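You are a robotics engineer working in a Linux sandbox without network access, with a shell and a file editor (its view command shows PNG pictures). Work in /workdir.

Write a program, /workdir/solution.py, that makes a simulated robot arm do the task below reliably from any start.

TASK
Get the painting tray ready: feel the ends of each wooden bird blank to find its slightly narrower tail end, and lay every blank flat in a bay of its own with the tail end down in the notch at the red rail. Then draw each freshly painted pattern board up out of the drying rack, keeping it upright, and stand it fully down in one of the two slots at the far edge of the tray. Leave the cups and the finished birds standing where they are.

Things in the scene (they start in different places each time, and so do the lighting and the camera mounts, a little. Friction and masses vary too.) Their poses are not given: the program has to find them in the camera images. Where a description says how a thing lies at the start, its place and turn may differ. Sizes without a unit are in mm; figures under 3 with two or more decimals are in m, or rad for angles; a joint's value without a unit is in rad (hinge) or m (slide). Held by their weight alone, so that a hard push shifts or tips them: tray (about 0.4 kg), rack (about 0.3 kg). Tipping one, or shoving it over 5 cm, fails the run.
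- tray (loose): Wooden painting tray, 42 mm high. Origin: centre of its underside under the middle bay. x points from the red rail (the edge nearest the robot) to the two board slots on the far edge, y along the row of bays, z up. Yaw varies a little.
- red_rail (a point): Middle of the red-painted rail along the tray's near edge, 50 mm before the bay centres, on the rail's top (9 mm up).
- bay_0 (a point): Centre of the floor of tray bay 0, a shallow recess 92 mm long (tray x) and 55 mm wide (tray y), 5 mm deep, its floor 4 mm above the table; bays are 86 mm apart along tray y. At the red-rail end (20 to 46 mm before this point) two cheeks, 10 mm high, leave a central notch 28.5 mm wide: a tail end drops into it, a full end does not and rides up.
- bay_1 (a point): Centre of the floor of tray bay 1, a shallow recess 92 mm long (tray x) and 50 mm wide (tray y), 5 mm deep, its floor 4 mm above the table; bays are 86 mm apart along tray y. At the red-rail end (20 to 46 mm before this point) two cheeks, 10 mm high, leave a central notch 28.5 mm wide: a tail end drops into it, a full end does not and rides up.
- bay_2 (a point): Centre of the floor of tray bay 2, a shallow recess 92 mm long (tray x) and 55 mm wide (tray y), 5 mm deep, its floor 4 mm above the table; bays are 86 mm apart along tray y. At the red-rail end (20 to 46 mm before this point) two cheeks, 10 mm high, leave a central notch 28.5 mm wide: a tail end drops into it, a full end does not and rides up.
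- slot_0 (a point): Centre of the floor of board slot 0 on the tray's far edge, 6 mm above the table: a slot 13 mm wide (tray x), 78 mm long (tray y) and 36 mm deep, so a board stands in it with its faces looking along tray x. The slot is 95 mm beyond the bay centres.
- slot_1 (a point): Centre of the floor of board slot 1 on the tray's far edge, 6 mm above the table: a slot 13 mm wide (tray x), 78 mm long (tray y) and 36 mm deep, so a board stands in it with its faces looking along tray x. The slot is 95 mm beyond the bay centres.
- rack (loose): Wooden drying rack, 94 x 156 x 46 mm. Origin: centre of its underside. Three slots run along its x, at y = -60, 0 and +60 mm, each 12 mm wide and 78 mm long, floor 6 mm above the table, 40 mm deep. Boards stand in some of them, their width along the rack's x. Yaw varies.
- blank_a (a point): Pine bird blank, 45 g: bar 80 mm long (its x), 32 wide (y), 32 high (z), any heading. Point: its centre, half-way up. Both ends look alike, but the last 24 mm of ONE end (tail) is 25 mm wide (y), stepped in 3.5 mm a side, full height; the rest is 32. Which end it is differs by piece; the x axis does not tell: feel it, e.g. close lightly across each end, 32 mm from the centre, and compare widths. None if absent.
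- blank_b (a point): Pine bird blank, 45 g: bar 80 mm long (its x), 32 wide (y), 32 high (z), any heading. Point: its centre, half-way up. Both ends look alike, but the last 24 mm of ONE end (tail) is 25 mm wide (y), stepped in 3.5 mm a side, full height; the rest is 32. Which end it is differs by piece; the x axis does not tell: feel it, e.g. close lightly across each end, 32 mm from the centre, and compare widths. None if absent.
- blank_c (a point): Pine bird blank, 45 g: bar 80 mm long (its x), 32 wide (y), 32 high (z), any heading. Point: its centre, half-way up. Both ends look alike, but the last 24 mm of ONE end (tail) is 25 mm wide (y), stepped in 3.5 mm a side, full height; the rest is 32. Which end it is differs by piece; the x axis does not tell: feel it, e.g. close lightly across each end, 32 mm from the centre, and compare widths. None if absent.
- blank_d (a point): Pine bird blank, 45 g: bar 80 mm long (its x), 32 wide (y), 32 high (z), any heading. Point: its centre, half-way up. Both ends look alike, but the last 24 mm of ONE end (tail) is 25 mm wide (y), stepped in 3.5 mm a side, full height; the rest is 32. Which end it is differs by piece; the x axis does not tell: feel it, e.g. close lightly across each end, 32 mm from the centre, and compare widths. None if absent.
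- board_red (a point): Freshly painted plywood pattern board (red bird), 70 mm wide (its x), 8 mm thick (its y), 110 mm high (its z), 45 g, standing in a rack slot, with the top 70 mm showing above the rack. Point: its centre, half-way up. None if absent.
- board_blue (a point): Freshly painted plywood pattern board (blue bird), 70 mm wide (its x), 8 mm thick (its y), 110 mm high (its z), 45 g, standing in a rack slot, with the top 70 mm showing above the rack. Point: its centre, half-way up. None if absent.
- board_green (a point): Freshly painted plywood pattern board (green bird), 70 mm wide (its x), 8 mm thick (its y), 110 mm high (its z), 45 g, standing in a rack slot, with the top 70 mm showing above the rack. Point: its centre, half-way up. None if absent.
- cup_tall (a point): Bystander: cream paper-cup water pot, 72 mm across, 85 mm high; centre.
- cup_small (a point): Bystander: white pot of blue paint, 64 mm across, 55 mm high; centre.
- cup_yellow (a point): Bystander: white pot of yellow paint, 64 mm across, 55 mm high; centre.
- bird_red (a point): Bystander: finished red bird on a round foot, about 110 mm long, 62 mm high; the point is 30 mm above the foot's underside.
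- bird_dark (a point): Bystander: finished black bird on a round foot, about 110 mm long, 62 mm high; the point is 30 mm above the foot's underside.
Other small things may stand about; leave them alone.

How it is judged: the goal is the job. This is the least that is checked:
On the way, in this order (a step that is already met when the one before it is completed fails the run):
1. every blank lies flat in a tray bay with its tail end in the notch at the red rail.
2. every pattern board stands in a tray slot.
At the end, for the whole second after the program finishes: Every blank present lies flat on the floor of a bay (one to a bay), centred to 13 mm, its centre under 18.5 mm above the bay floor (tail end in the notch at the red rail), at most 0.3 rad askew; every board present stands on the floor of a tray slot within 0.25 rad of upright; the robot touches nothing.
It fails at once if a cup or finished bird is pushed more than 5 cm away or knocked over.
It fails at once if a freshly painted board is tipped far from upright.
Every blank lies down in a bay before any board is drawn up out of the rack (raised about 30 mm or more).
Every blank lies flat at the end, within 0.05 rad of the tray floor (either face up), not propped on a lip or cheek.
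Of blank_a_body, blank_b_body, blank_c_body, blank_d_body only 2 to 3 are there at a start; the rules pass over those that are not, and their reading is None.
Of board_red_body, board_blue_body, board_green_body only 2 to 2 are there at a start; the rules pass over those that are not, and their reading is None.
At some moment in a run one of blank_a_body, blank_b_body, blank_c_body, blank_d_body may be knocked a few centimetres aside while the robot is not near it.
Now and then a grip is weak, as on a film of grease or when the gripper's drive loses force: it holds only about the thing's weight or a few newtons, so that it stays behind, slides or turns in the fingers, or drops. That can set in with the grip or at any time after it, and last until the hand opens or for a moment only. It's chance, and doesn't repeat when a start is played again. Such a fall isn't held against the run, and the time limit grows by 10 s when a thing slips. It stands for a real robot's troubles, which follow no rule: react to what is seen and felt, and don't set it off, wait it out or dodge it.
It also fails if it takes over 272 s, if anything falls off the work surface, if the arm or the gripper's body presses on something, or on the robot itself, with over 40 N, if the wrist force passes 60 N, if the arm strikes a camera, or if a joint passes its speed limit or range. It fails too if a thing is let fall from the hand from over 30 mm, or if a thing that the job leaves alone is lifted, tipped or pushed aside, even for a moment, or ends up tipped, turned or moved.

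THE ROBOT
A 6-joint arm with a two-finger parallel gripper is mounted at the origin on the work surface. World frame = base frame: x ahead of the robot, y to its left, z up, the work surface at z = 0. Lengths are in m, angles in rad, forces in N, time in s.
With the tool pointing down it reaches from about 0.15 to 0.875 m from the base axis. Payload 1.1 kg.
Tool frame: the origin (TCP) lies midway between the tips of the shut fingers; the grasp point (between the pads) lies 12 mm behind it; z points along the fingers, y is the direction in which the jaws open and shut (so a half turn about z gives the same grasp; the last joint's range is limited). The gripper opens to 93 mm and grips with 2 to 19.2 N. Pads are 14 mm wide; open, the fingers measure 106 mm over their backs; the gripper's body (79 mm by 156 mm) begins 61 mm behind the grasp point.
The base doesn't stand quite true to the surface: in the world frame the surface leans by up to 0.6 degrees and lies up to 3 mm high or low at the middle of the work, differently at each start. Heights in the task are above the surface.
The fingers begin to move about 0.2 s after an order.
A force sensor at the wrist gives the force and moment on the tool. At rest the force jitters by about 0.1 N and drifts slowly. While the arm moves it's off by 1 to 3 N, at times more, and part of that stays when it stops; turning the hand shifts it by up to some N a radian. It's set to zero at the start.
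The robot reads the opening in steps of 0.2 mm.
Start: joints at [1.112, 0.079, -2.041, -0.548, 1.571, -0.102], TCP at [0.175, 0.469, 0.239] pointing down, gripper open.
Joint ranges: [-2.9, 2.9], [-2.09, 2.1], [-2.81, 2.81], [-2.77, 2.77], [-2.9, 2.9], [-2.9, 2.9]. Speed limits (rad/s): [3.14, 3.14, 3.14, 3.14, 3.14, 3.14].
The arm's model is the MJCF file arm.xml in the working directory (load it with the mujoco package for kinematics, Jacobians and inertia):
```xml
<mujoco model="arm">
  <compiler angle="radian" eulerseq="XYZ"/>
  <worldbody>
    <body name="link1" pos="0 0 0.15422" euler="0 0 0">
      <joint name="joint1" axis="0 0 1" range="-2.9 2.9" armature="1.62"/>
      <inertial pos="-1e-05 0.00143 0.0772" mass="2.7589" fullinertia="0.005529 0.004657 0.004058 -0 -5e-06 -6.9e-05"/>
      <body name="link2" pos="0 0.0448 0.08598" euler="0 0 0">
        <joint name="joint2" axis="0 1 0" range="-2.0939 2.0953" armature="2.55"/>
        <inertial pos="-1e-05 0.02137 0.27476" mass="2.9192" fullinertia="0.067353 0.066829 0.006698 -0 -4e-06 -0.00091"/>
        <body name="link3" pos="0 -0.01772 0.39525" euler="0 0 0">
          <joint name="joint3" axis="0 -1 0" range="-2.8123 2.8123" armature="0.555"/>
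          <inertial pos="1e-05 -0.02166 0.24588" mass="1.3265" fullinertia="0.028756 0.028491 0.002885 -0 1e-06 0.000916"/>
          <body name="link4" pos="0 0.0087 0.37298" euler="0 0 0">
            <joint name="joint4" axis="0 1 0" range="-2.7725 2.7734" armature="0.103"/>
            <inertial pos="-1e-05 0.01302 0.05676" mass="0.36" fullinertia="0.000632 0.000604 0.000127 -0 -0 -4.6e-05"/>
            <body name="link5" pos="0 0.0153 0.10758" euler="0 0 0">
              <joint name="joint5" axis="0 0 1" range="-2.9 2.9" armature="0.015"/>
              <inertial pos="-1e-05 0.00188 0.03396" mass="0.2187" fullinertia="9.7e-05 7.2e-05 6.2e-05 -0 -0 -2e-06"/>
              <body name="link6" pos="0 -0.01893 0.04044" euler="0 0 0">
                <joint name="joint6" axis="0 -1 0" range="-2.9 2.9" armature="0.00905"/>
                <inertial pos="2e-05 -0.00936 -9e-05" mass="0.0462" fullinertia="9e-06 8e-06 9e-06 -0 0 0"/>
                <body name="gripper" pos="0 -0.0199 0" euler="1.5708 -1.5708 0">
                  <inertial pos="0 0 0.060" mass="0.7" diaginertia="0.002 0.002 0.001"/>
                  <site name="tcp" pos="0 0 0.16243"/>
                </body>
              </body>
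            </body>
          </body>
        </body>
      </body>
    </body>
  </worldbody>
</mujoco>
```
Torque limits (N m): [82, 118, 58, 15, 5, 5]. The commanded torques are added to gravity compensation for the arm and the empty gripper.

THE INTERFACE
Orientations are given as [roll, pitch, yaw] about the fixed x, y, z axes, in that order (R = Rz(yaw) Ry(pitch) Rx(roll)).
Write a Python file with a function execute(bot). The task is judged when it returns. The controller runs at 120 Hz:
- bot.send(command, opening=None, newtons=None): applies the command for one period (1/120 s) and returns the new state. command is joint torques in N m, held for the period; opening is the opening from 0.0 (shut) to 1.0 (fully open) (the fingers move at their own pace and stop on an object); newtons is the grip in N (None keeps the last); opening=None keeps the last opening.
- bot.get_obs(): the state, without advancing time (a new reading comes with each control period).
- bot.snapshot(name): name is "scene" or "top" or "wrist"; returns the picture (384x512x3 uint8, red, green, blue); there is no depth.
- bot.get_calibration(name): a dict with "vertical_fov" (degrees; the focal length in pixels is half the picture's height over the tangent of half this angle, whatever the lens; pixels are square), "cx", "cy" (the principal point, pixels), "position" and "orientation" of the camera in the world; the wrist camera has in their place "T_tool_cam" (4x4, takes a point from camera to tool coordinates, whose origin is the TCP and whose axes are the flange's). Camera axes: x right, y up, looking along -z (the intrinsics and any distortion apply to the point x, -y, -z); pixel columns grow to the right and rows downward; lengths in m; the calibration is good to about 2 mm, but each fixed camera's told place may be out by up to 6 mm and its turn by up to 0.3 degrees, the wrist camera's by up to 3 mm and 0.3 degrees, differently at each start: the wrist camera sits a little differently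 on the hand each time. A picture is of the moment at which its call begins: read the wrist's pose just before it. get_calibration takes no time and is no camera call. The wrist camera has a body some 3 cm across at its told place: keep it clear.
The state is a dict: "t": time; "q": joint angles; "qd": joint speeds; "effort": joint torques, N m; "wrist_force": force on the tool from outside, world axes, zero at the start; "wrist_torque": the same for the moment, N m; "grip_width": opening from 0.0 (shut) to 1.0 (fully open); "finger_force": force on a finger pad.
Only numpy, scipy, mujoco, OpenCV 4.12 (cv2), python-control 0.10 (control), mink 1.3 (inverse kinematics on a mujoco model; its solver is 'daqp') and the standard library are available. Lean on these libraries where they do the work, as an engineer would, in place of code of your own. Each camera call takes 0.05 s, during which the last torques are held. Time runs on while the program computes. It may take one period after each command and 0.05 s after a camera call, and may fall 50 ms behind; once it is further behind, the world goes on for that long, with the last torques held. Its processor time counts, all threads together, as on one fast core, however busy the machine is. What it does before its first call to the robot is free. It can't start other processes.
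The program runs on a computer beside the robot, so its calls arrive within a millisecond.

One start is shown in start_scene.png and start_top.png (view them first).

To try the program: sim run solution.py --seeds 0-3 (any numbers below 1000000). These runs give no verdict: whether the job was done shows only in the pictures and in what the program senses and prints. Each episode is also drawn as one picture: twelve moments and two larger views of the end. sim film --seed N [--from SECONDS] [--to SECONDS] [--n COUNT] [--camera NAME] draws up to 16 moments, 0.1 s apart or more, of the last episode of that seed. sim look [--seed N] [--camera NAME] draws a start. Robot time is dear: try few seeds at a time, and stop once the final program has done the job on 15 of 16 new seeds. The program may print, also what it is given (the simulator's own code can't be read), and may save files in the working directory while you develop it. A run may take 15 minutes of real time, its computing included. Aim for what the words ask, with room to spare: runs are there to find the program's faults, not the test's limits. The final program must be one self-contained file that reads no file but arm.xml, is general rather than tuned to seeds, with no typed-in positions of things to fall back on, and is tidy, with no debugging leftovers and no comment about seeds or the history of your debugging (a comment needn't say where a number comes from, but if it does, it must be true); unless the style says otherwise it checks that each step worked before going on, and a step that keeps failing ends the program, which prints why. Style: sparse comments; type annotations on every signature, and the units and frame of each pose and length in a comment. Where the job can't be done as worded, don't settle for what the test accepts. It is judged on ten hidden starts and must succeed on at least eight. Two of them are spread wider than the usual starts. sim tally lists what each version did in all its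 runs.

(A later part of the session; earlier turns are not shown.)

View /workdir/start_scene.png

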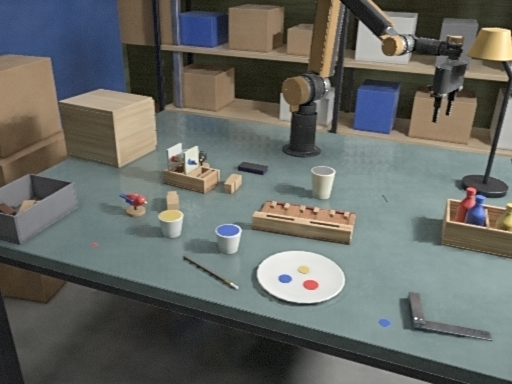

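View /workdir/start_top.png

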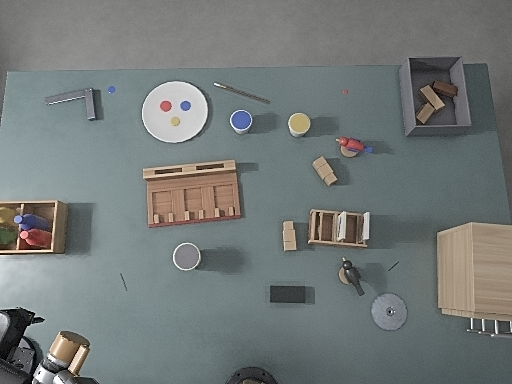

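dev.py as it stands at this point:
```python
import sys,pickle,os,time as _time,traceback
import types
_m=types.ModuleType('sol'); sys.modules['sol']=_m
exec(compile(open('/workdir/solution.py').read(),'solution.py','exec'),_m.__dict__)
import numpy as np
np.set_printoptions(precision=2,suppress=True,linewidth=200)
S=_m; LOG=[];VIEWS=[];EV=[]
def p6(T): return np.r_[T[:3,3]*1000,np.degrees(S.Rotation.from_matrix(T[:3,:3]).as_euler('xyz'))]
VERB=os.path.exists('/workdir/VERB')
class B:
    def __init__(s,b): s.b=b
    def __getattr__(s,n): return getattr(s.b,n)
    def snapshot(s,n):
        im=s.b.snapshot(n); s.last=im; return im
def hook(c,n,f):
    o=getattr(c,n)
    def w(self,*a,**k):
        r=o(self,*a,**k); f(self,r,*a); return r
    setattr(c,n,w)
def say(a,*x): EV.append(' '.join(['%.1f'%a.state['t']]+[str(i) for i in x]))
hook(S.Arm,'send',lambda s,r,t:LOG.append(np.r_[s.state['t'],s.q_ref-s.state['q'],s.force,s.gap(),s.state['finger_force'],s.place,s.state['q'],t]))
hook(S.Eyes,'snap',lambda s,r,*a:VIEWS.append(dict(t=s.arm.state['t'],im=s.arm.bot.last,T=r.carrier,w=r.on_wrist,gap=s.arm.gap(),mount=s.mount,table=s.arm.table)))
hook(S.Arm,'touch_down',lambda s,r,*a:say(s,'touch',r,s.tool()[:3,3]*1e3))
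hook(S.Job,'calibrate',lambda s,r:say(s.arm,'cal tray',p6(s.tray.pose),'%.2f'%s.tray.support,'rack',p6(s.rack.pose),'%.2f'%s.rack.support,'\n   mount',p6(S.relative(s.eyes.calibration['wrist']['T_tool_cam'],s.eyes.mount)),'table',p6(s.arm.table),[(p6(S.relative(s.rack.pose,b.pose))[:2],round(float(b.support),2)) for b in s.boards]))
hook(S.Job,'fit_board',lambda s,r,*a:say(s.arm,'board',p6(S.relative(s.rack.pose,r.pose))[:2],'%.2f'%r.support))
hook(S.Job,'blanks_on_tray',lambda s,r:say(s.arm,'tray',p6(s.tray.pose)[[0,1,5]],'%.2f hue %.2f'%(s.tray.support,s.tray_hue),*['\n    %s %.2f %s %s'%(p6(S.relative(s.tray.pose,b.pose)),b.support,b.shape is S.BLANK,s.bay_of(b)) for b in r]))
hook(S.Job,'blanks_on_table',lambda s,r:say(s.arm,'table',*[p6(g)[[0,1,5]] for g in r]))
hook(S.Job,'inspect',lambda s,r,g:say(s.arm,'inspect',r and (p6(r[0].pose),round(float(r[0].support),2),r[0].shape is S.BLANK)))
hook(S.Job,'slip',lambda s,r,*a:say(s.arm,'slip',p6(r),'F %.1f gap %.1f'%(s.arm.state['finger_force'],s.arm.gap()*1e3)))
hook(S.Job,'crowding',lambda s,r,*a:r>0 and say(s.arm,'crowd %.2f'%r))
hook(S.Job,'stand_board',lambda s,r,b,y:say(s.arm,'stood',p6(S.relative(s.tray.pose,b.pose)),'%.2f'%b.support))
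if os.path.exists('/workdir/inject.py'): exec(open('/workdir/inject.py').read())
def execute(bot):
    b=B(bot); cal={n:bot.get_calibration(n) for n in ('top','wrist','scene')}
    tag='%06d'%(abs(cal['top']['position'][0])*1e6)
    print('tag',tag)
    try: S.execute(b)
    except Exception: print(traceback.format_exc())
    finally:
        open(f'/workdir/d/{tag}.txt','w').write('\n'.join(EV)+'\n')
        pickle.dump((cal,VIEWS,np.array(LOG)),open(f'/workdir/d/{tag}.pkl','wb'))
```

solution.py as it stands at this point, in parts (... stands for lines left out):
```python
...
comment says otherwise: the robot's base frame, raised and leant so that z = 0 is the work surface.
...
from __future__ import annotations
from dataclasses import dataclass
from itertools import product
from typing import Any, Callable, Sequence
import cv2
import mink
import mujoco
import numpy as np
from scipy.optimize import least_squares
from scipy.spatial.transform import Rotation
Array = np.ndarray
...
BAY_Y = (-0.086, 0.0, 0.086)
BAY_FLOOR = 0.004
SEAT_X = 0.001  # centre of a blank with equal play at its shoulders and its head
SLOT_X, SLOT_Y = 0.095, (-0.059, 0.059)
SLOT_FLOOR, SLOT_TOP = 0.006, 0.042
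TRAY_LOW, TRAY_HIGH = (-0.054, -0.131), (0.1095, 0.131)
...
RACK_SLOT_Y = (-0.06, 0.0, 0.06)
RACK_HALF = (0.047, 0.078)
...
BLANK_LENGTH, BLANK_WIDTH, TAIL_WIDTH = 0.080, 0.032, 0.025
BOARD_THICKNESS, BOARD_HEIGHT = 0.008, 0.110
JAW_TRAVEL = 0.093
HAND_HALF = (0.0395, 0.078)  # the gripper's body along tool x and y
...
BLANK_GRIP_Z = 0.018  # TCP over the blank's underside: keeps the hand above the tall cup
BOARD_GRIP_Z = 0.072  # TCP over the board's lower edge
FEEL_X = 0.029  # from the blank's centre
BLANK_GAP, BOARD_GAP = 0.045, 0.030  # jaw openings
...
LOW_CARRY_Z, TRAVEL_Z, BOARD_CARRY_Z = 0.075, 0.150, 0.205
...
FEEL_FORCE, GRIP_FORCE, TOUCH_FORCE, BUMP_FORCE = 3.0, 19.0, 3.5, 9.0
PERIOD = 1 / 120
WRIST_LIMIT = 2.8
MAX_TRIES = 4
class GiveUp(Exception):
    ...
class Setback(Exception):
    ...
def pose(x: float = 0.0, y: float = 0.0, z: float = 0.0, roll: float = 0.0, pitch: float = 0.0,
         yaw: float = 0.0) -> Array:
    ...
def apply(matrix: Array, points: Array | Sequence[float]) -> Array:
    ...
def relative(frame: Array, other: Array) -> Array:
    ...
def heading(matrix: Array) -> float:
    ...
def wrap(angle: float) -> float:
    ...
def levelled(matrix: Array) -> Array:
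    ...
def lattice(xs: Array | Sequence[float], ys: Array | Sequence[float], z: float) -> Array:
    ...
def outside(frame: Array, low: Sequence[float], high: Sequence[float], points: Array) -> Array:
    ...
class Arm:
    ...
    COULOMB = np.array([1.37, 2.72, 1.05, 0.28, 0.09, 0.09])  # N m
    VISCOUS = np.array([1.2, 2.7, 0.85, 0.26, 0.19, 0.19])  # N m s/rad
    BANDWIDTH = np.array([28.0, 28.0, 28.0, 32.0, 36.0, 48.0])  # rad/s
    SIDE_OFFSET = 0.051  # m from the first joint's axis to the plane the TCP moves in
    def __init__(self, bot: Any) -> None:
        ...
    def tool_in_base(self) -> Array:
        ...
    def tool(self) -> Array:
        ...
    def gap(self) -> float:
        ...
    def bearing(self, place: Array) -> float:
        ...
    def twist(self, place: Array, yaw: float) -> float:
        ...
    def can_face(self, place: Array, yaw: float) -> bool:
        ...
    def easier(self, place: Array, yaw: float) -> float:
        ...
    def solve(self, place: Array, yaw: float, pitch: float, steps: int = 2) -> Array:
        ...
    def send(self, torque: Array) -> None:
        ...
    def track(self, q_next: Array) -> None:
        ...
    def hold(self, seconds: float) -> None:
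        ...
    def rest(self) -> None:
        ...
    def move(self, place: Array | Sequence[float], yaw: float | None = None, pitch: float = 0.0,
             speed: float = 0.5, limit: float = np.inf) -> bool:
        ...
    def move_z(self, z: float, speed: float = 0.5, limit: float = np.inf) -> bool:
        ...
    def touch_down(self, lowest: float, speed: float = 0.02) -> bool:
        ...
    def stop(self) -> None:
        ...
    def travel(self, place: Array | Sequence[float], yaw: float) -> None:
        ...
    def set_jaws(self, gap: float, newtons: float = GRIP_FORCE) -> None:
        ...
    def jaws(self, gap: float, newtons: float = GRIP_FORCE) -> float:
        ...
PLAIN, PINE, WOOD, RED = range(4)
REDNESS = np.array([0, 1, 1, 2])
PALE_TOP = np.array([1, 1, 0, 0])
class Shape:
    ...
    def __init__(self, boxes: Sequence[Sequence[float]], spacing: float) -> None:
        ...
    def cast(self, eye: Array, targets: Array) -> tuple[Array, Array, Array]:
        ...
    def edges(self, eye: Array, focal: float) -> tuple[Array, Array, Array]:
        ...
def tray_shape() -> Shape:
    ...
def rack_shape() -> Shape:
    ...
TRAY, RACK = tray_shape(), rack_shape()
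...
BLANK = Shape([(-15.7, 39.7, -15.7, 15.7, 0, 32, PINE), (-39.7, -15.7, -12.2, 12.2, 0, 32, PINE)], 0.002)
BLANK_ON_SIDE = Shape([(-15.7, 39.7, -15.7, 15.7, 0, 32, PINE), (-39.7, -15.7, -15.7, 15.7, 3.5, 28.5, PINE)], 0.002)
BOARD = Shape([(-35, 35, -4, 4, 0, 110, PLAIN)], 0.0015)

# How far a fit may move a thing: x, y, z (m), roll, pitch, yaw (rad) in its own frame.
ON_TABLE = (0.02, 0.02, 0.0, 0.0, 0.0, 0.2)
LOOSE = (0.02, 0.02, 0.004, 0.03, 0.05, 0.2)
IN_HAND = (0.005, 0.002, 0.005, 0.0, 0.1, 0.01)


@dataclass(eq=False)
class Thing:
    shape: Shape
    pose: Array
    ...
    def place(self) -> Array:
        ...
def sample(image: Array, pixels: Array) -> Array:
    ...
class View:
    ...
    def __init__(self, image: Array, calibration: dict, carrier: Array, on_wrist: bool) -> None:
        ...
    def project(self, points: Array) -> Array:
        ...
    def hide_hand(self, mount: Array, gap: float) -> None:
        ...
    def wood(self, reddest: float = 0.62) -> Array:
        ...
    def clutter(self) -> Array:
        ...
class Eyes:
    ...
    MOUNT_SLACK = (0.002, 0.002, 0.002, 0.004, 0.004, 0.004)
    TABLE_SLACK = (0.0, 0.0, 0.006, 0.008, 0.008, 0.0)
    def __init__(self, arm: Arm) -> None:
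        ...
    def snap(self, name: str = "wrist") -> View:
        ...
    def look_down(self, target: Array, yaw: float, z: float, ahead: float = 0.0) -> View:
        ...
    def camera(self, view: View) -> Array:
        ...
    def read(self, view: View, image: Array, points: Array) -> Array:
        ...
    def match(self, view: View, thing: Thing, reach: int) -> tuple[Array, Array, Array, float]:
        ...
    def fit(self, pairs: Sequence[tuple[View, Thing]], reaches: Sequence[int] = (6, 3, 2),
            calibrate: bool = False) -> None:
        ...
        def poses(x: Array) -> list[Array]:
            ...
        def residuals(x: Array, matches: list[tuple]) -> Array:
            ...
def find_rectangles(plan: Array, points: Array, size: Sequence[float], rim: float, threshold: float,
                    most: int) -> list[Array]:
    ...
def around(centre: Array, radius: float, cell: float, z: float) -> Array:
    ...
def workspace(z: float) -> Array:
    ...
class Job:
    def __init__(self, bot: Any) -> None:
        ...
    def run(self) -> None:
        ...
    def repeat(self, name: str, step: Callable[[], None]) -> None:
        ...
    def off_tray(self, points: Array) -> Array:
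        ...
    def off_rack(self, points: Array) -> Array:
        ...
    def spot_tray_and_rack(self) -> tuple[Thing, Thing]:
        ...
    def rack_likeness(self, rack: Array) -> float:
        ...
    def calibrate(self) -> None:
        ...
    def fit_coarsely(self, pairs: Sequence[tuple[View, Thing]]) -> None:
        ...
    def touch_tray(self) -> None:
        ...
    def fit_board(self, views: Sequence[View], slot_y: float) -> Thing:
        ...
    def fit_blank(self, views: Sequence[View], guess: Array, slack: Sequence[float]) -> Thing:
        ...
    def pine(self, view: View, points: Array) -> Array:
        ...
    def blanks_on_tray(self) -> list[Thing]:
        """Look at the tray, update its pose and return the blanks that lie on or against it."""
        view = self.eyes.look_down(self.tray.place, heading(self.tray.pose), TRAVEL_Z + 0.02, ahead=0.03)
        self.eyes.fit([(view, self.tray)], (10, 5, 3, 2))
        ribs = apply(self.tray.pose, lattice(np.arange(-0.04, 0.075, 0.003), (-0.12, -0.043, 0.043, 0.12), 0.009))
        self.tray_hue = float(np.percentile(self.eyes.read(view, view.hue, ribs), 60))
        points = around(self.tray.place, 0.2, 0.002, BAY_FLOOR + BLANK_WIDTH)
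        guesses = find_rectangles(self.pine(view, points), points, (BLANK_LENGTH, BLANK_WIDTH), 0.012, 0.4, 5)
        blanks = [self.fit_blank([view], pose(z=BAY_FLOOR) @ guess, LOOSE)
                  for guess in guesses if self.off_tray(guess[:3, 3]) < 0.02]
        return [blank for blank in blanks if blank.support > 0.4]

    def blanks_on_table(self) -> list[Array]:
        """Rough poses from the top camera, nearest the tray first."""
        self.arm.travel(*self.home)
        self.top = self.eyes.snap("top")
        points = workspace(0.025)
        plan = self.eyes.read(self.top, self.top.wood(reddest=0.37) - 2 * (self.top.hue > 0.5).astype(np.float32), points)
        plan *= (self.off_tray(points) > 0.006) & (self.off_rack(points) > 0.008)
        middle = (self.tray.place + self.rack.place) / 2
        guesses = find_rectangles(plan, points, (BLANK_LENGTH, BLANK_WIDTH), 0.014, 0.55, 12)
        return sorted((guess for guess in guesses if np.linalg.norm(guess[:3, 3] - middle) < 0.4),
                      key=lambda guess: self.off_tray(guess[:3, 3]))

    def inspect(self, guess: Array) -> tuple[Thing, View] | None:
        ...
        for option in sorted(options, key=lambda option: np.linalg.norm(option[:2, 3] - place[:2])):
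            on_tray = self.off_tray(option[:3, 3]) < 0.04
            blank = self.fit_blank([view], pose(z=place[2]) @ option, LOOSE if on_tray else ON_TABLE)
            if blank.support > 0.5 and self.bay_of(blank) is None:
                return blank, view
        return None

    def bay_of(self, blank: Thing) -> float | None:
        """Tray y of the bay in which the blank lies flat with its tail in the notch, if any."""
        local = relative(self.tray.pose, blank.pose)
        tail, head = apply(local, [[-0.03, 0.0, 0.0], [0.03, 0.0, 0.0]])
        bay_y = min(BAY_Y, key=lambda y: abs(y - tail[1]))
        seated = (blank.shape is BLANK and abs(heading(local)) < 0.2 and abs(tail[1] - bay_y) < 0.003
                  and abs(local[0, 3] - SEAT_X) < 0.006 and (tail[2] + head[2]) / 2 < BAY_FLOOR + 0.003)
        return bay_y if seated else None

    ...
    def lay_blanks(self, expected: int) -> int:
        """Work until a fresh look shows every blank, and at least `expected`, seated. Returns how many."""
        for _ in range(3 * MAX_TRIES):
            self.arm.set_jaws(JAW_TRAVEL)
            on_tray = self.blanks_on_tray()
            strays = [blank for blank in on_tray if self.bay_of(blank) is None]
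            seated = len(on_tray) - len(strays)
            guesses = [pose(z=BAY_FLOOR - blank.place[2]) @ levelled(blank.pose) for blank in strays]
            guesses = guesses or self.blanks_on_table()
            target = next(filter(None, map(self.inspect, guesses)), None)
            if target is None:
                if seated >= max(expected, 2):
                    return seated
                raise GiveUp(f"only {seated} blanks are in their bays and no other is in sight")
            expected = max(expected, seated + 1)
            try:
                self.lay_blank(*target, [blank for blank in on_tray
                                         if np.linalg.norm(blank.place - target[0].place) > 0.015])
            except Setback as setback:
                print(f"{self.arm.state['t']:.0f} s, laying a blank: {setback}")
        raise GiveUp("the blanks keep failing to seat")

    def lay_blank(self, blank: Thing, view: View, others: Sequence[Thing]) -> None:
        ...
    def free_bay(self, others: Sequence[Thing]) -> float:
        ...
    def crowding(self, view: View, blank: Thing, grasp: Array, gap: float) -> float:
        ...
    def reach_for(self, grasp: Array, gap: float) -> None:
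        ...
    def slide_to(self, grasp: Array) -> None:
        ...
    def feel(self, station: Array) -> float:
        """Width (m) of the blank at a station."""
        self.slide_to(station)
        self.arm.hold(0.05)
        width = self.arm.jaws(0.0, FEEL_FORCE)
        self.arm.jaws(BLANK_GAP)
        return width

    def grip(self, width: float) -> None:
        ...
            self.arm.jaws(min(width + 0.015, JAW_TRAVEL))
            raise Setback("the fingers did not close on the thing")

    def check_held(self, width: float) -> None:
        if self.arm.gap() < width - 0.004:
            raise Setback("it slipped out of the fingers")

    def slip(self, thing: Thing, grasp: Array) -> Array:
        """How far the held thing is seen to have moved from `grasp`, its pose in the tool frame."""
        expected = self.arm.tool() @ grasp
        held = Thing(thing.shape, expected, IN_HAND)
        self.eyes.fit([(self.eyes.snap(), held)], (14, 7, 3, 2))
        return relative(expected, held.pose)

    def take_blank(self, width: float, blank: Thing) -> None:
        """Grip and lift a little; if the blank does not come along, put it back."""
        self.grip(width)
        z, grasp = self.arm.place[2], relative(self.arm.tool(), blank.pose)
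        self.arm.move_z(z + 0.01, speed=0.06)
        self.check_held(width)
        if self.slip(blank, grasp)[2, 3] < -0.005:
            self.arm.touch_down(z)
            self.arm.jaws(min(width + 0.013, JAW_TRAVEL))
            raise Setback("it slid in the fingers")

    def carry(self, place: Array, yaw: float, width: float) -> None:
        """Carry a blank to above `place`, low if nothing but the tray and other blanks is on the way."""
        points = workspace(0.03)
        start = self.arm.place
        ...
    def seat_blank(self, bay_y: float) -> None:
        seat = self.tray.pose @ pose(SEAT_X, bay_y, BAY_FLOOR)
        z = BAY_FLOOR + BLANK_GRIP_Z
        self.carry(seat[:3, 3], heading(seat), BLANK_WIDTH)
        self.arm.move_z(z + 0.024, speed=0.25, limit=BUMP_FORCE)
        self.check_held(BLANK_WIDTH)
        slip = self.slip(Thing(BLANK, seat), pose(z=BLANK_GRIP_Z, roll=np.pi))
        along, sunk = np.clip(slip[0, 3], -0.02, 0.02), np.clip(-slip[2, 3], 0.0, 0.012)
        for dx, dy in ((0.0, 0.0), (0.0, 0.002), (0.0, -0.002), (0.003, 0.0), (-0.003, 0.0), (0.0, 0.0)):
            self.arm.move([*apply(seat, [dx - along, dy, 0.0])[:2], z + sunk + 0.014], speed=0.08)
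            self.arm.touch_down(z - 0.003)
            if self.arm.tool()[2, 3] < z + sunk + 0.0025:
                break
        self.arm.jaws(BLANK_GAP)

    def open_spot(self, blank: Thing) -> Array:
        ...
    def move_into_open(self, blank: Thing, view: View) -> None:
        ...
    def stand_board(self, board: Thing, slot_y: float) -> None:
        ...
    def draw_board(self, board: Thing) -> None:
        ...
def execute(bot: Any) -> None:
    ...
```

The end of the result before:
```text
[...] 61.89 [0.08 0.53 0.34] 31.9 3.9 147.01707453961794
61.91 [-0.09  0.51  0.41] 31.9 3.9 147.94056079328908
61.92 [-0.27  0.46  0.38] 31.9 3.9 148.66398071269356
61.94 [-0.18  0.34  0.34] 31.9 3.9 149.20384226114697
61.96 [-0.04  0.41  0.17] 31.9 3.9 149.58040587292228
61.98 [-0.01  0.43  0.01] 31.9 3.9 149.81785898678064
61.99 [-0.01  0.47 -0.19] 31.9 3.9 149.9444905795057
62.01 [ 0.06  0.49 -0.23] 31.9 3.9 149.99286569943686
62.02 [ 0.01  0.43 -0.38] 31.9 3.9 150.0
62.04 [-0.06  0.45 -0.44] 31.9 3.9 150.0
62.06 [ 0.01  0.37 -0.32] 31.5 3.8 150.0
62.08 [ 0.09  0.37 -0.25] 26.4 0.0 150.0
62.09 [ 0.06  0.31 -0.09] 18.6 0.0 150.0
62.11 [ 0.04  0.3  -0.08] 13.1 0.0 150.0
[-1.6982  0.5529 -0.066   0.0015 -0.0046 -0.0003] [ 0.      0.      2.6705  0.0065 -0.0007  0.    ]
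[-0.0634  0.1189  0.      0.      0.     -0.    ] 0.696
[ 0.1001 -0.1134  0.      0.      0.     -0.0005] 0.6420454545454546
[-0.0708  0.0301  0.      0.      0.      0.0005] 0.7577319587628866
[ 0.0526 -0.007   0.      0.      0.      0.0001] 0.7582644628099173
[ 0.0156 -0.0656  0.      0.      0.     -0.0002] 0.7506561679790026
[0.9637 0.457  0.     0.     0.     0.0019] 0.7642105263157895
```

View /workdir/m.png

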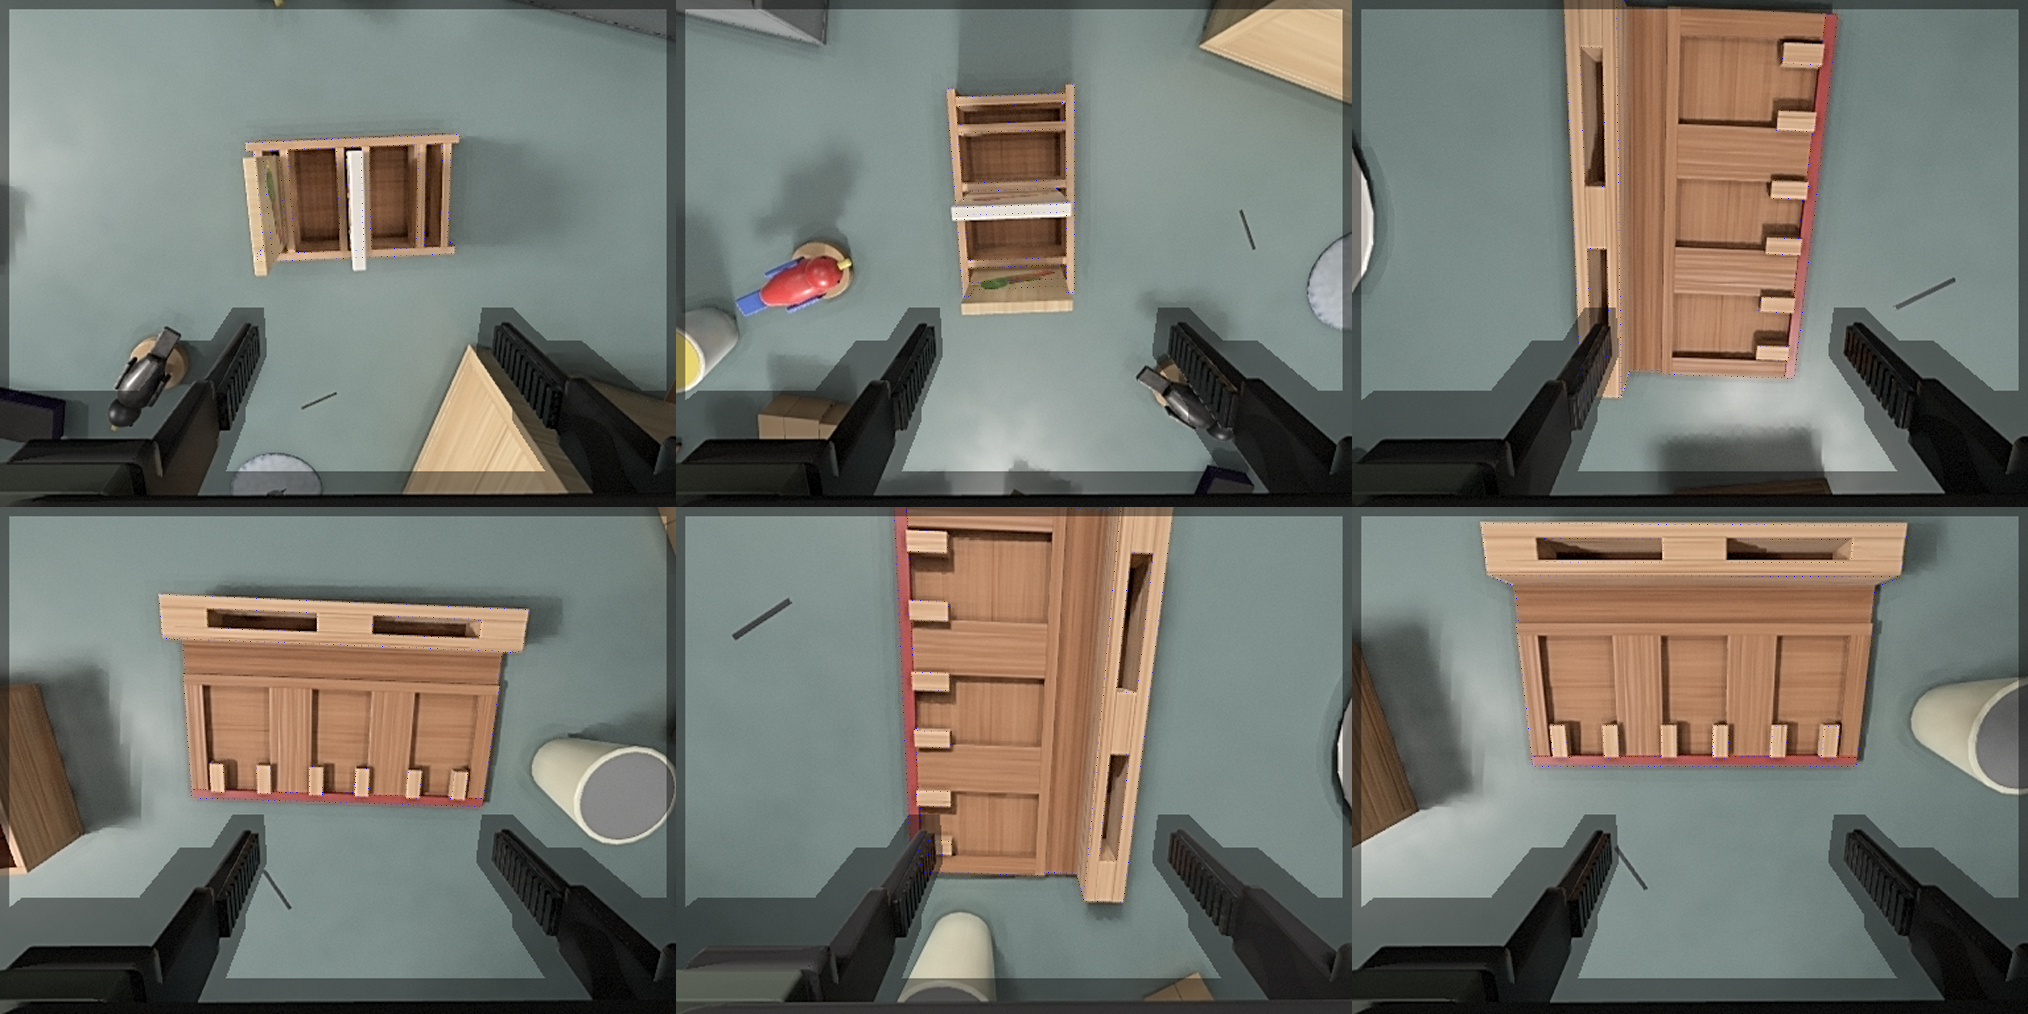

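```bash
cd /workdir; python - <<'E'
s=open('solution.py').read()
def rep(a,b):
    global s
    assert a in s,a
    s=s.replace(a,b)
def between(a,b,new):
    global s
    i=s.index(a); k=s.index(b,i); s=s[:i]+new+s[k:]
rep("""        self.arm.jaws(BLANK_GAP)
        return width""","""        self.arm.jaws(BLANK_GAP, FEEL_FORCE)
        return width""")
between("    def slip(self","    def take_blank",'''    def slip(self, thing: Thing, grasp: Array) -> Array:
        """How far the held thing is seen to have moved from `grasp`, its pose in the tool frame."""
        view = self.eyes.snap()
        expected = self.arm.tool() @ grasp
        starts = [pose()] + [pose(z=-0.004 * step) for step in (1, 2, 3, 5)]
        pivot = np.linalg.inv(grasp)[:3, 3] + [0.0, 0.0, 0.008]
        starts += [pose(*pivot) @ pose(pitch=pitch) @ pose(*-pivot) for pitch in (-0.3, -0.15, 0.15, 0.3)]
        trials = [Thing(thing.shape, expected @ start, IN_HAND) for start in starts]
        for trial in trials:
            self.eyes.fit([(view, trial)], (4, 2))
            if trial is trials[0] and trial.support > 0.6:
                break
        self.dbg = [round(float(t.support), 2) for t in trials]
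        best = max(trials, key=lambda trial: trial.support + 0.1 * (trial is trials[0]))
        return relative(expected, best.pose)

''')
rep("IN_HAND = (0.005, 0.002, 0.005, 0.0, 0.1, 0.01)","IN_HAND = (0.002, 0.001, 0.001, 0.0, 0.02, 0.005)")
between("        view = self.eyes.look_down(self.tray.place, heading","        ribs =",'''        views = [self.eyes.look_down(apply(self.tray.pose, [0.0, y, 0.0]), heading(self.tray.pose),
                                     TRAVEL_Z + 0.01, ahead=0.05) for y in (-0.04, 0.04)]
        view = views[0]
        self.eyes.fit([(view, self.tray) for view in views], (10, 5, 3, 2))
''')
rep("self.fit_blank([view], pose(z=BAY_FLOOR) @ guess, LOOSE)","self.fit_blank(views, pose(z=BAY_FLOOR) @ guess, LOOSE)")
rep("self.top.wood(reddest=0.37) - 2 * (self.top.hue > 0.5).astype(np.float32), points)","self.top.wood(reddest=0.37), points)\n        red = self.eyes.read(self.top, self.top.hue, points) > 0.45")
rep("""        return sorted((guess for guess in guesses if np.linalg.norm(guess[:3, 3] - middle) < 0.4),
                      key""","""        return sorted((guess for guess in guesses if np.linalg.norm(guess[:3, 3] - middle) < 0.4
                       and red[outside(guess, (-0.04, -0.016), (0.04, 0.016), points) == 0].mean() < 0.05),
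                      key""")
between("            guesses = guesses or self.blanks_on_table()","            if target is None:","""            target = self.first_found(guesses) or self.first_found(self.blanks_on_table())
""")
rep("""    def bay_of(""","""    def first_found(self, guesses: Sequence[Array]) -> tuple[Thing, View] | None:
        return next(filter(None, map(self.inspect, guesses)), None)

    def bay_of(""")
open('solution.py','w').write(s)
d=open('dev.py').read()
d=d.replace("s.arm.gap()*1e3)))","s.arm.gap()*1e3),s.dbg))")
d=d.replace("""    finally:
""","""    finally:
        L=np.array(LOG); w=(L[:,-1]>10)&(L[:,11]<12)&(L[:,11]>.2)&(np.roll(L[:,-1],45)>10)
        for i in np.where(w&~np.roll(w,1))[0]:
            k=i+np.argmin(w[i:]); print('  WEAK %.2f-%.2f F %.1f gap %.1f z %.0f'%(L[i,0],L[k,0],np.median(L[i:k+1,11]),L[i,10]*1e3,L[i,14]*1e3)) if k-i>4 else 0
""").replace("s.state['q'],t])","s.state['q'],t,s.newtons*(s.opening==0)])")
open('dev.py','w').write(d)
E
sim run dev.py --seeds 0-2; for f in $(ls -t d/*.txt | head -3); do echo $f; cat $f; done
```

```text
seed 0: ran (127.13 s, 3.98 s of it while the program computed)
  peaks (forces smoothed over 0.04 s; joint_speed as a share of its limit): {'wrist_N': 5.11, 'joint_speed': 0.71}
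  printed:
    tag 283403
    27 s: ends feel 24.8 and 31.9 mm wide
    40 s: moving a blank into the open
    62 s: ends feel 24.8 and 31.9 mm wide
    81 s: ends feel 24.8 and 31.9 mm wide
    Done: 3 blanks laid, 2 boards stood.
      WEAK 14.72-14.88 F 2.0 gap 0.4 z 41
seed 1: ran (171.87 s, 4.47 s of it while the program computed)
  peaks (forces smoothed over 0.04 s; joint_speed as a share of its limit): {'wrist_N': 5.9, 'joint_speed': 0.7}
  printed:
    tag 292297
    26 s: ends feel 24.8 and 31.9 mm wide
    40 s: moving a blank into the open
    64 s: ends feel 24.8 and 31.9 mm wide
    77 s: moving a blank into the open
    92 s: moving a blank into the open
    116 s: ends feel 24.8 and 31.9 mm wide
    149 s, standing a board: the board did not come up with the hand
    156 s, standing a board: the board did not come up with the hand
    164 s, standing a board: the board did not come up with the hand
    171 s, standing a board: the board did not come up with the hand
    Stopped: standing a board failed 4 times
      WEAK 13.68-13.85 F 2.3 gap 0.4 z 42
seed 2: ran (94.62 s, 2.77 s of it while the program computed)
  peaks (forces smoothed over 0.04 s; joint_speed as a share of its limit): {'wrist_N': 5.37, 'joint_speed': 0.7}
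  printed:
    tag 278297
    29 s: ends feel 24.8 and 31.9 mm wide
    48 s: ends feel 24.8 and 31.9 mm wide
    Done: 2 blanks laid, 2 boards stood.
      WEAK 14.47-14.66 F 2.0 gap 0.4 z 42
seed 0 drawn, picture: /workdir/pics/film_6_0.png
seed 1 drawn, picture: /workdir/pics/film_6_1.png
seed 2 drawn, picture: /workdir/pics/film_6_2.png
3 run
d/292297.txt
13.7 touch True [547.79 245.18  41.73]
13.7 board [  0.21 -60.14] 0.88
13.7 board [ 0.02 -0.26] 0.92
13.7 board [ 2.21 57.75] 0.20
13.7 cal tray [453.3  232.12   0.     0.     0.     7.79] 0.82 rack [ 546.49 -253.63    0.      0.      0.     23.07] 0.67 
   mount [ 1.79  0.27 -0.37  0.09 -0.06 -0.01] table [-0.    0.    5.05  0.01  0.58  0.  ] [(array([ 0.02, -0.26]), 0.92), (array([  0.21, -60.14]), 0.88)]
16.6 tray [454.33 232.44   7.82] 0.81 hue 0.42
18.3 table [420.  36.  24.] [675. -90.  78.] [ 417. -186.   54.]
20.6 inspect (array([422.62,  29.65,   0.  ,   0.  ,   0.  ,  25.52]), 0.85, True)
27.7 slip [ 0.06  0.07 -0.11  0.    0.32 -0.06] F 19.0 gap 31.7 [0.73, 0.0, 0.0, 0.0, 0.0, 0.0, 0.0, 0.0, 0.0]
30.9 slip [0.39 0.05 0.25 0.   0.1  0.06] F 19.0 gap 31.7 [0.69, 0.0, 0.0, 0.0, 0.0, 0.0, 0.0, 0.0, 0.0]
32.2 touch True [443.44 317.92  21.8 ]
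34.9 tray [454.33 232.42   7.81] 0.76 hue 0.42 
    [ 0.05 86.69  4.25  1.51  3.05  1.05] 0.57 True 0.086
36.7 table [675. -90.  78.] [ 417. -186.   54.]
40.0 inspect (array([ 681.58,  -96.32,    0.  ,    0.  ,    0.  , -103.42]), 0.96, True)
40.0 crowd 0.28
40.0 crowd 0.15
40.0 crowd 0.15
40.0 crowd 0.03
40.0 crowd 0.35
40.0 crowd 0.28
44.6 slip [-0.05  0.1   0.29  0.   -0.06 -0.12] F 19.0 gap 79.8 [0.63, 0.0, 0.0, 0.0, 0.0, 0.0, 0.0, 0.0, 0.0]
47.9 touch True [681.3  -96.15  17.88]
51.4 tray [454.34 232.42   7.81] 0.74 hue 0.42 
    [-0.08 86.64  4.33  1.45  3.41  1.18] 0.58 True 0.086
53.1 table [630. -36.  78.] [ 417. -186.   54.]
56.2 inspect (array([ 636.91,  -43.49,    0.  ,    0.  ,    0.  , -102.3 ]), 0.86, True)
56.2 crowd 0.08
65.8 slip [ 0.36  0.46  0.59 -0.   -0.45 -0.08] F 19.0 gap 31.7 [0.76, 0.0, 0.0, 0.0, 0.0, 0.0, 0.0, 0.0, 0.0]
68.3 slip [ 1.04  0.1   1.01  0.   -0.13  0.07] F 19.0 gap 31.7 [0.6, 0.0, 0.0, 0.0, 0.0, 0.0, 0.0, 0.0, 0.0]
69.5 touch True [454.43 232.5   21.66]
72.0 tray [454.35 232.43   7.82] 0.74 hue 0.42 
    [ 0.02 86.63  4.31  1.42  3.05  1.06] 0.57 True 0.086 
    [ 0.89  0.07  4.26 -0.07  1.31 -0.03] 0.71 True 0.0
73.8 table [ 417. -186.   54.]
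77.0 inspect (array([ 423.78, -191.82,    0.  ,    0.  ,    0.  , -124.53]), 0.9, True)
77.0 crowd 0.02
77.0 crowd 0.22
77.0 crowd 0.02
77.0 crowd 0.31
77.0 crowd 0.27
80.7 slip [ 0.33  0.23  0.13  0.   -0.77  0.35] F 19.0 gap 31.7 [0.8, 0.0, 0.0, 0.0, 0.0, 0.0, 0.0, 0.0, 0.0]
84.1 touch True [ 372.42 -160.96   17.76]
87.6 tray [454.37 232.45   7.8 ] 0.76 hue 0.42 
    [-0.08 86.66  4.26  1.48  3.29  1.2 ] 0.61 True 0.086 
    [ 0.83  0.13  4.01  0.07  1.32 -0.02] 0.65 True 0.0
89.4 table [ 360. -165.   60.]
92.1 inspect (array([ 366.3 , -171.21,    0.  ,    0.  ,    0.  , -121.85]), 0.96, True)
92.1 crowd 0.48
92.1 crowd 0.13
92.1 crowd 0.48
92.1 crowd 0.47
92.1 crowd 0.20
92.1 crowd 0.18
96.7 slip [ 0.23 -0.36 -0.85  0.   -0.45  0.01] F 19.0 gap 79.8 [0.7, 0.0, 0.0, 0.0, 0.0, 0.0, 0.0, 0.0, 0.0]
100.0 touch True [ 366.39 -171.21   18.  ]
103.4 tray [454.33 232.41   7.83] 0.76 hue 0.42 
    [ 0.15 86.69  4.2   1.46  2.79  1.02] 0.56 True 0.086 
    [ 0.89  0.17  4.01  0.09  1.34 -0.06] 0.67 True 0.0
105.2 table [ 360. -165.   54.]
108.3 inspect (array([ 366.39, -171.11,    0.  ,    0.  ,    0.  , -122.39]), 0.92, True)
117.8 slip [ 0.6   0.46  0.13 -0.   -0.74  0.02] F 19.0 gap 31.7 [0.76, 0.0, 0.0, 0.0, 0.0, 0.0, 0.0, 0.0, 0.0]
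121.3 slip [ 1.19  0.09  0.49  0.   -0.26  0.04] F 19.0 gap 31.7 [0.59, 0.59, 0.62, 0.5, 0.32, 0.28, 0.59, 0.59, 0.34]
122.5 touch True [466.17 147.25  22.13]
125.0 tray [454.38 232.44   7.81] 0.75 hue 0.42 
    [-0.09 86.57  4.35  1.32  3.27  1.17] 0.58 True 0.086 
    [ -0.09 -86.14   4.82  -1.3    3.86  -1.12] 0.57 True -0.086 
    [ 0.81  0.17  4.38  0.06  1.39 -0.1 ] 0.67 True 0.0
126.9 table
130.3 board [ 0.05 -0.44] 0.91
134.3 slip [-0.14  0.01 -0.17  0.    0.02  0.  ] F 19.0 gap 7.8 [0.7, 0.0, 0.0, 0.0, 0.0, 0.0, 0.0, 0.0, 0.0]
139.1 touch False [556.53 186.94  83.86]
139.5 touch True [556.99 187.14  77.8 ]
141.5 stood [ 95.73 -58.79   2.28   0.     0.    90.03] 0.85
143.5 board [  0.08 -59.92] 0.79
147.4 slip [-0.25 -0.6  -8.01 -0.   -0.14 -0.  ] F 19.0 gap 7.8 [0.2, 0.35, 0.6, 0.57, 0.2, 0.0, 0.0, 0.48, 0.41]
148.7 touch False [ 570.09 -309.08   78.14]
150.6 board [  0.09 -60.14] 0.85
154.5 slip [ -0.05  -1.01 -11.86   0.    -0.11  -0.  ] F 19.0 gap 7.8 [0.25, 0.4, 0.6, 0.62, 0.28, 0.0, 0.0, 0.44, 0.41]
155.8 touch False [ 570.27 -309.16   78.14]
157.6 board [  0.15 -60.15] 0.85
161.6 slip [ -0.14  -1.   -11.86   0.    -0.16   0.01] F 19.0 gap 7.8 [0.3, 0.5, 0.6, 0.67, 0.32, 0.0, 0.0, 0.44, 0.41]
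162.8 touch False [ 570.37 -309.07   78.14]
164.7 board [  0.68 -60.17] 0.77
168.6 slip [ -0.06  -0.96 -11.83  -0.    -0.12   0.  ] F 19.0 gap 7.8 [0.3, 0.4, 0.5, 0.52, 0.16, 0.0, 0.0, 0.48, 0.31]
169.9 touch False [ 570.85 -308.93   78.16]
d/283403.txt
14.8 touch True [535.91 257.76  41.39]
14.8 board [ -0.41 -58.83] 0.32
14.8 board [1.41 0.58] 0.80
14.8 board [ 0.34 60.4 ] 0.85
14.8 cal tray [441.58 271.2    0.     0.     0.    -8.22] 0.78 rack [ 540.22 -389.47    0.      0.      0.     14.26] 0.66 
   mount [-1.69  0.76 -0.65  0.08 -0.26 -0.02] table [ 0.    0.    2.12  0.37 -0.03 -0.  ] [(array([ 0.34, 60.4 ]), 0.85), (array([1.41, 0.58]), 0.8)]
17.8 tray [442.61 271.45  -8.08] 0.72 hue 0.41
19.3 table [579. -18.  24.] [441. -51. -24.] [ 693. -132.    6.]
22.0 inspect (array([576.67, -17.61,   0.  ,   0.  ,   0.  ,  26.62]), 0.92, True)
29.2 slip [ 0.1   0.37 -0.05 -0.    0.25 -0.02] F 19.0 gap 31.7 [0.67, 0.0, 0.0, 0.0, 0.0, 0.0, 0.0, 0.0, 0.0]
32.0 slip [ 0.48  0.43  0.48  0.    0.1  -0.04] F 19.0 gap 31.7 [0.66, 0.0, 0.0, 0.0, 0.0, 0.0, 0.0, 0.0, 0.0]
33.2 touch True [455.42 356.74  21.75]
36.0 tray [442.65 271.42  -8.08] 0.72 hue 0.41 
    [-0.25 86.77  3.16 -0.02  1.75  0.6 ] 0.63 True 0.086
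37.6 table [441. -51. -24.] [ 693. -132.    6.]
40.0 inspect (array([442.55, -50.3 ,   0.  ,   0.  ,   0.  , 158.78]), 0.86, True)
43.6 slip [-0.69 -0.32  0.67  0.    0.61  0.07] F 19.0 gap 31.7 [0.73, 0.0, 0.0, 0.0, 0.0, 0.0, 0.0, 0.0, 0.0]
46.6 touch True [444.07 -51.01  18.02]
49.7 tray [442.64 271.45  -8.08] 0.73 hue 0.41 
    [-0.23 86.79  3.11  0.    1.72  0.56] 0.62 True 0.086
51.3 table [444. -51.  78.] [ 627. -120.    6.]
53.7 inspect (array([444.09, -50.91,   0.  ,   0.  ,   0.  ,  77.09]), 0.91, True)
63.3 slip [-0.04  0.09  0.57  0.    0.42  0.35] F 19.0 gap 31.7 [0.81, 0.0, 0.0, 0.0, 0.0, 0.0, 0.0, 0.0, 0.0]
67.0 slip [ 0.08  0.38  0.95 -0.    0.07  0.01] F 19.0 gap 31.7 [0.65, 0.0, 0.0, 0.0, 0.0, 0.0, 0.0, 0.0, 0.0]
68.2 touch True [443.72 271.43  21.58]
70.8 tray [442.63 271.41  -8.08] 0.68 hue 0.41 
    [ 0.16  0.31  4.36 -0.25  1.72 -0.01] 0.62 True 0.0 
    [-0.11 86.85  3.13  0.04  1.52  0.5 ] 0.61 True 0.086
72.5 table [ 627. -120.    6.]
75.5 inspect (array([ 626.89, -118.02,    0.  ,    0.  ,    0.  ,    4.97]), 0.87, True)
82.7 slip [ 0.48  0.32  0.01  0.01 -0.63 -0.07] F 19.0 gap 31.7 [0.51, 0.56, 0.54, 0.33, 0.3, 0.37, 0.61, 0.53, 0.29]
86.4 slip [ 0.58  0.26  0.54 -0.   -0.49 -0.04] F 19.0 gap 31.7 [0.63, 0.0, 0.0, 0.0, 0.0, 0.0, 0.0, 0.0, 0.0]
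87.6 touch True [431.28 186.37  21.9 ]
90.0 tray [442.63 271.45  -8.06] 0.73 hue 0.42 
    [ 0.14  0.32  4.29 -0.14  1.64 -0.06] 0.64 True 0.0 
    [  0.5  -87.43   3.75  -3.44   1.29  -0.35] 0.55 True -0.086 
    [-0.2  86.69  3.14 -0.15  1.72  0.54] 0.61 True 0.086
91.9 table
95.5 board [ 0.08 59.98] 0.84
99.5 slip [-0.08  0.52 -0.03 -0.   -0.02  0.02] F 19.0 gap 7.8 [0.45, 0.5, 0.3, 0.38, 0.52, 0.0, 0.0, 0.24, 0.34]
104.6 touch False [528.4  199.77  83.83]
105.1 touch True [528.77 199.84  77.63]
107.0 stood [ 95.42 -58.38   3.53   0.     0.    89.67] 0.73
109.3 board [1.06 0.03] 0.96
113.3 slip [-0.03  0.23 -0.03 -0.    0.02  0.01] F 19.0 gap 7.8 [0.4, 0.45, 0.05, 0.38, 0.4, 0.0, 0.0, 0.24, 0.41]
119.1 touch False [544.95 316.57  83.83]
119.5 touch True [545.41 316.74  77.5 ]
121.5 stood [95.45 59.6   4.19  0.    0.   90.27] 0.99
123.9 tray [442.4  271.47  -8.05] 0.54 hue 0.43 
    [ 0.19  0.33  4.15 -0.16  1.89 -0.03] 0.64 True 0.0 
    [  0.25 -87.49   3.79  -3.62   2.09  -0.72] 0.54 True -0.086 
    [-0.06 86.8   3.03 -0.01  1.83  0.58] 0.62 True 0.086
125.6 table
d/278297.txt
14.5 touch True [568.5  308.95  42.25]
14.5 board [  0.01 -59.67] 0.71
14.5 board [-1.43  0.44] 0.81
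14.5 board [-0.1  53.75] 0.19
14.5 cal tray [473.91 320.65   0.     0.     0.    -7.2 ] 0.78 rack [ 419.79 -362.6     0.      0.      0.    -24.86] 0.70 
   mount [-0.55  1.28  0.59 -0.01  0.08  0.01] table [-0.   -0.   -2.48  0.4  -0.19  0.  ] [(array([-1.43,  0.44]), 0.81), (array([  0.01, -59.67]), 0.71)]
17.5 tray [475.2  320.98  -7.  ] 0.78 hue 0.41
19.1 table [510.  24. -84.] [ 516. -219.  -66.]
21.3 inspect (array([507.76,  24.28,   0.  ,   0.  ,   0.  ,  97.91]), 0.93, True)
30.9 slip [-0.16  0.22 -0.04  0.    0.37 -0.36] F 19.0 gap 31.7 [0.92, 0.0, 0.0, 0.0, 0.0, 0.0, 0.0, 0.0, 0.0]
34.0 slip [ 0.05  0.57 -0.05  0.    0.24 -0.43] F 19.0 gap 31.7 [0.73, 0.0, 0.0, 0.0, 0.0, 0.0, 0.0, 0.0, 0.0]
35.2 touch True [486.79 406.34  22.17]
38.0 tray [475.23 320.95  -7.02] 0.73 hue 0.41 
    [ 0.37 87.04  3.34  0.67  1.73  0.17] 0.61 True 0.086
39.6 table [ 516. -219.  -66.]
42.5 inspect (array([ 513.76, -216.72,    0.  ,    0.  ,    0.  ,  -67.41]), 0.88, True)
49.7 slip [ 0.34  0.44  0.1  -0.   -0.18 -0.18] F 19.0 gap 31.7 [0.76, 0.0, 0.0, 0.0, 0.0, 0.0, 0.0, 0.0, 0.0]
53.1 slip [ 0.72  0.53  0.15  0.    0.02 -0.33] F 19.0 gap 31.7 [0.71, 0.0, 0.0, 0.0, 0.0, 0.0, 0.0, 0.0, 0.0]
54.4 touch True [475.87 321.2   21.99]
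56.9 tray [475.19 320.95  -7.02] 0.66 hue 0.41 
    [ 0.3   0.21  3.93 -0.83  1.82 -0.15] 0.65 True 0.0 
    [ 0.37 86.97  3.36  0.54  1.78  0.21] 0.62 True 0.086
58.6 table
62.0 board [-2.   -0.13] 0.93
66.0 slip [ 0.07  0.31 -0.04  0.    0.09  0.02] F 19.0 gap 7.8 [0.45, 0.5, 0.3, 0.38, 0.4, 0.0, 0.0, 0.48, 0.45]
71.5 touch False [562.27 250.8   83.85]
72.0 touch True [562.78 250.78  77.79]
73.9 stood [ 95.95 -58.57   3.14   0.     0.    90.26] 0.86
76.5 board [ -0.17 -59.79] 0.84
80.5 slip [-0.09  0.75  0.02 -0.   -0.07  0.01] F 19.0 gap 7.8 [0.35, 0.35, 0.25, 0.29, 0.44, 0.0, 0.0, 0.43, 0.45]
86.6 touch False [576.7  367.88  83.83]
87.1 touch True [577.09 367.97  77.74]
89.1 stood [95.68 59.35  3.07  0.    0.   90.38] 0.75
91.4 tray [475.08 321.03  -7.03] 0.58 hue 0.41 
    [-4.4   3.59  2.89 -0.44  3.67  7.41] 0.60 True 0.0 
    [ 0.46 86.99  3.32  0.56  1.76  0.22] 0.60 True 0.086
93.1 table
```

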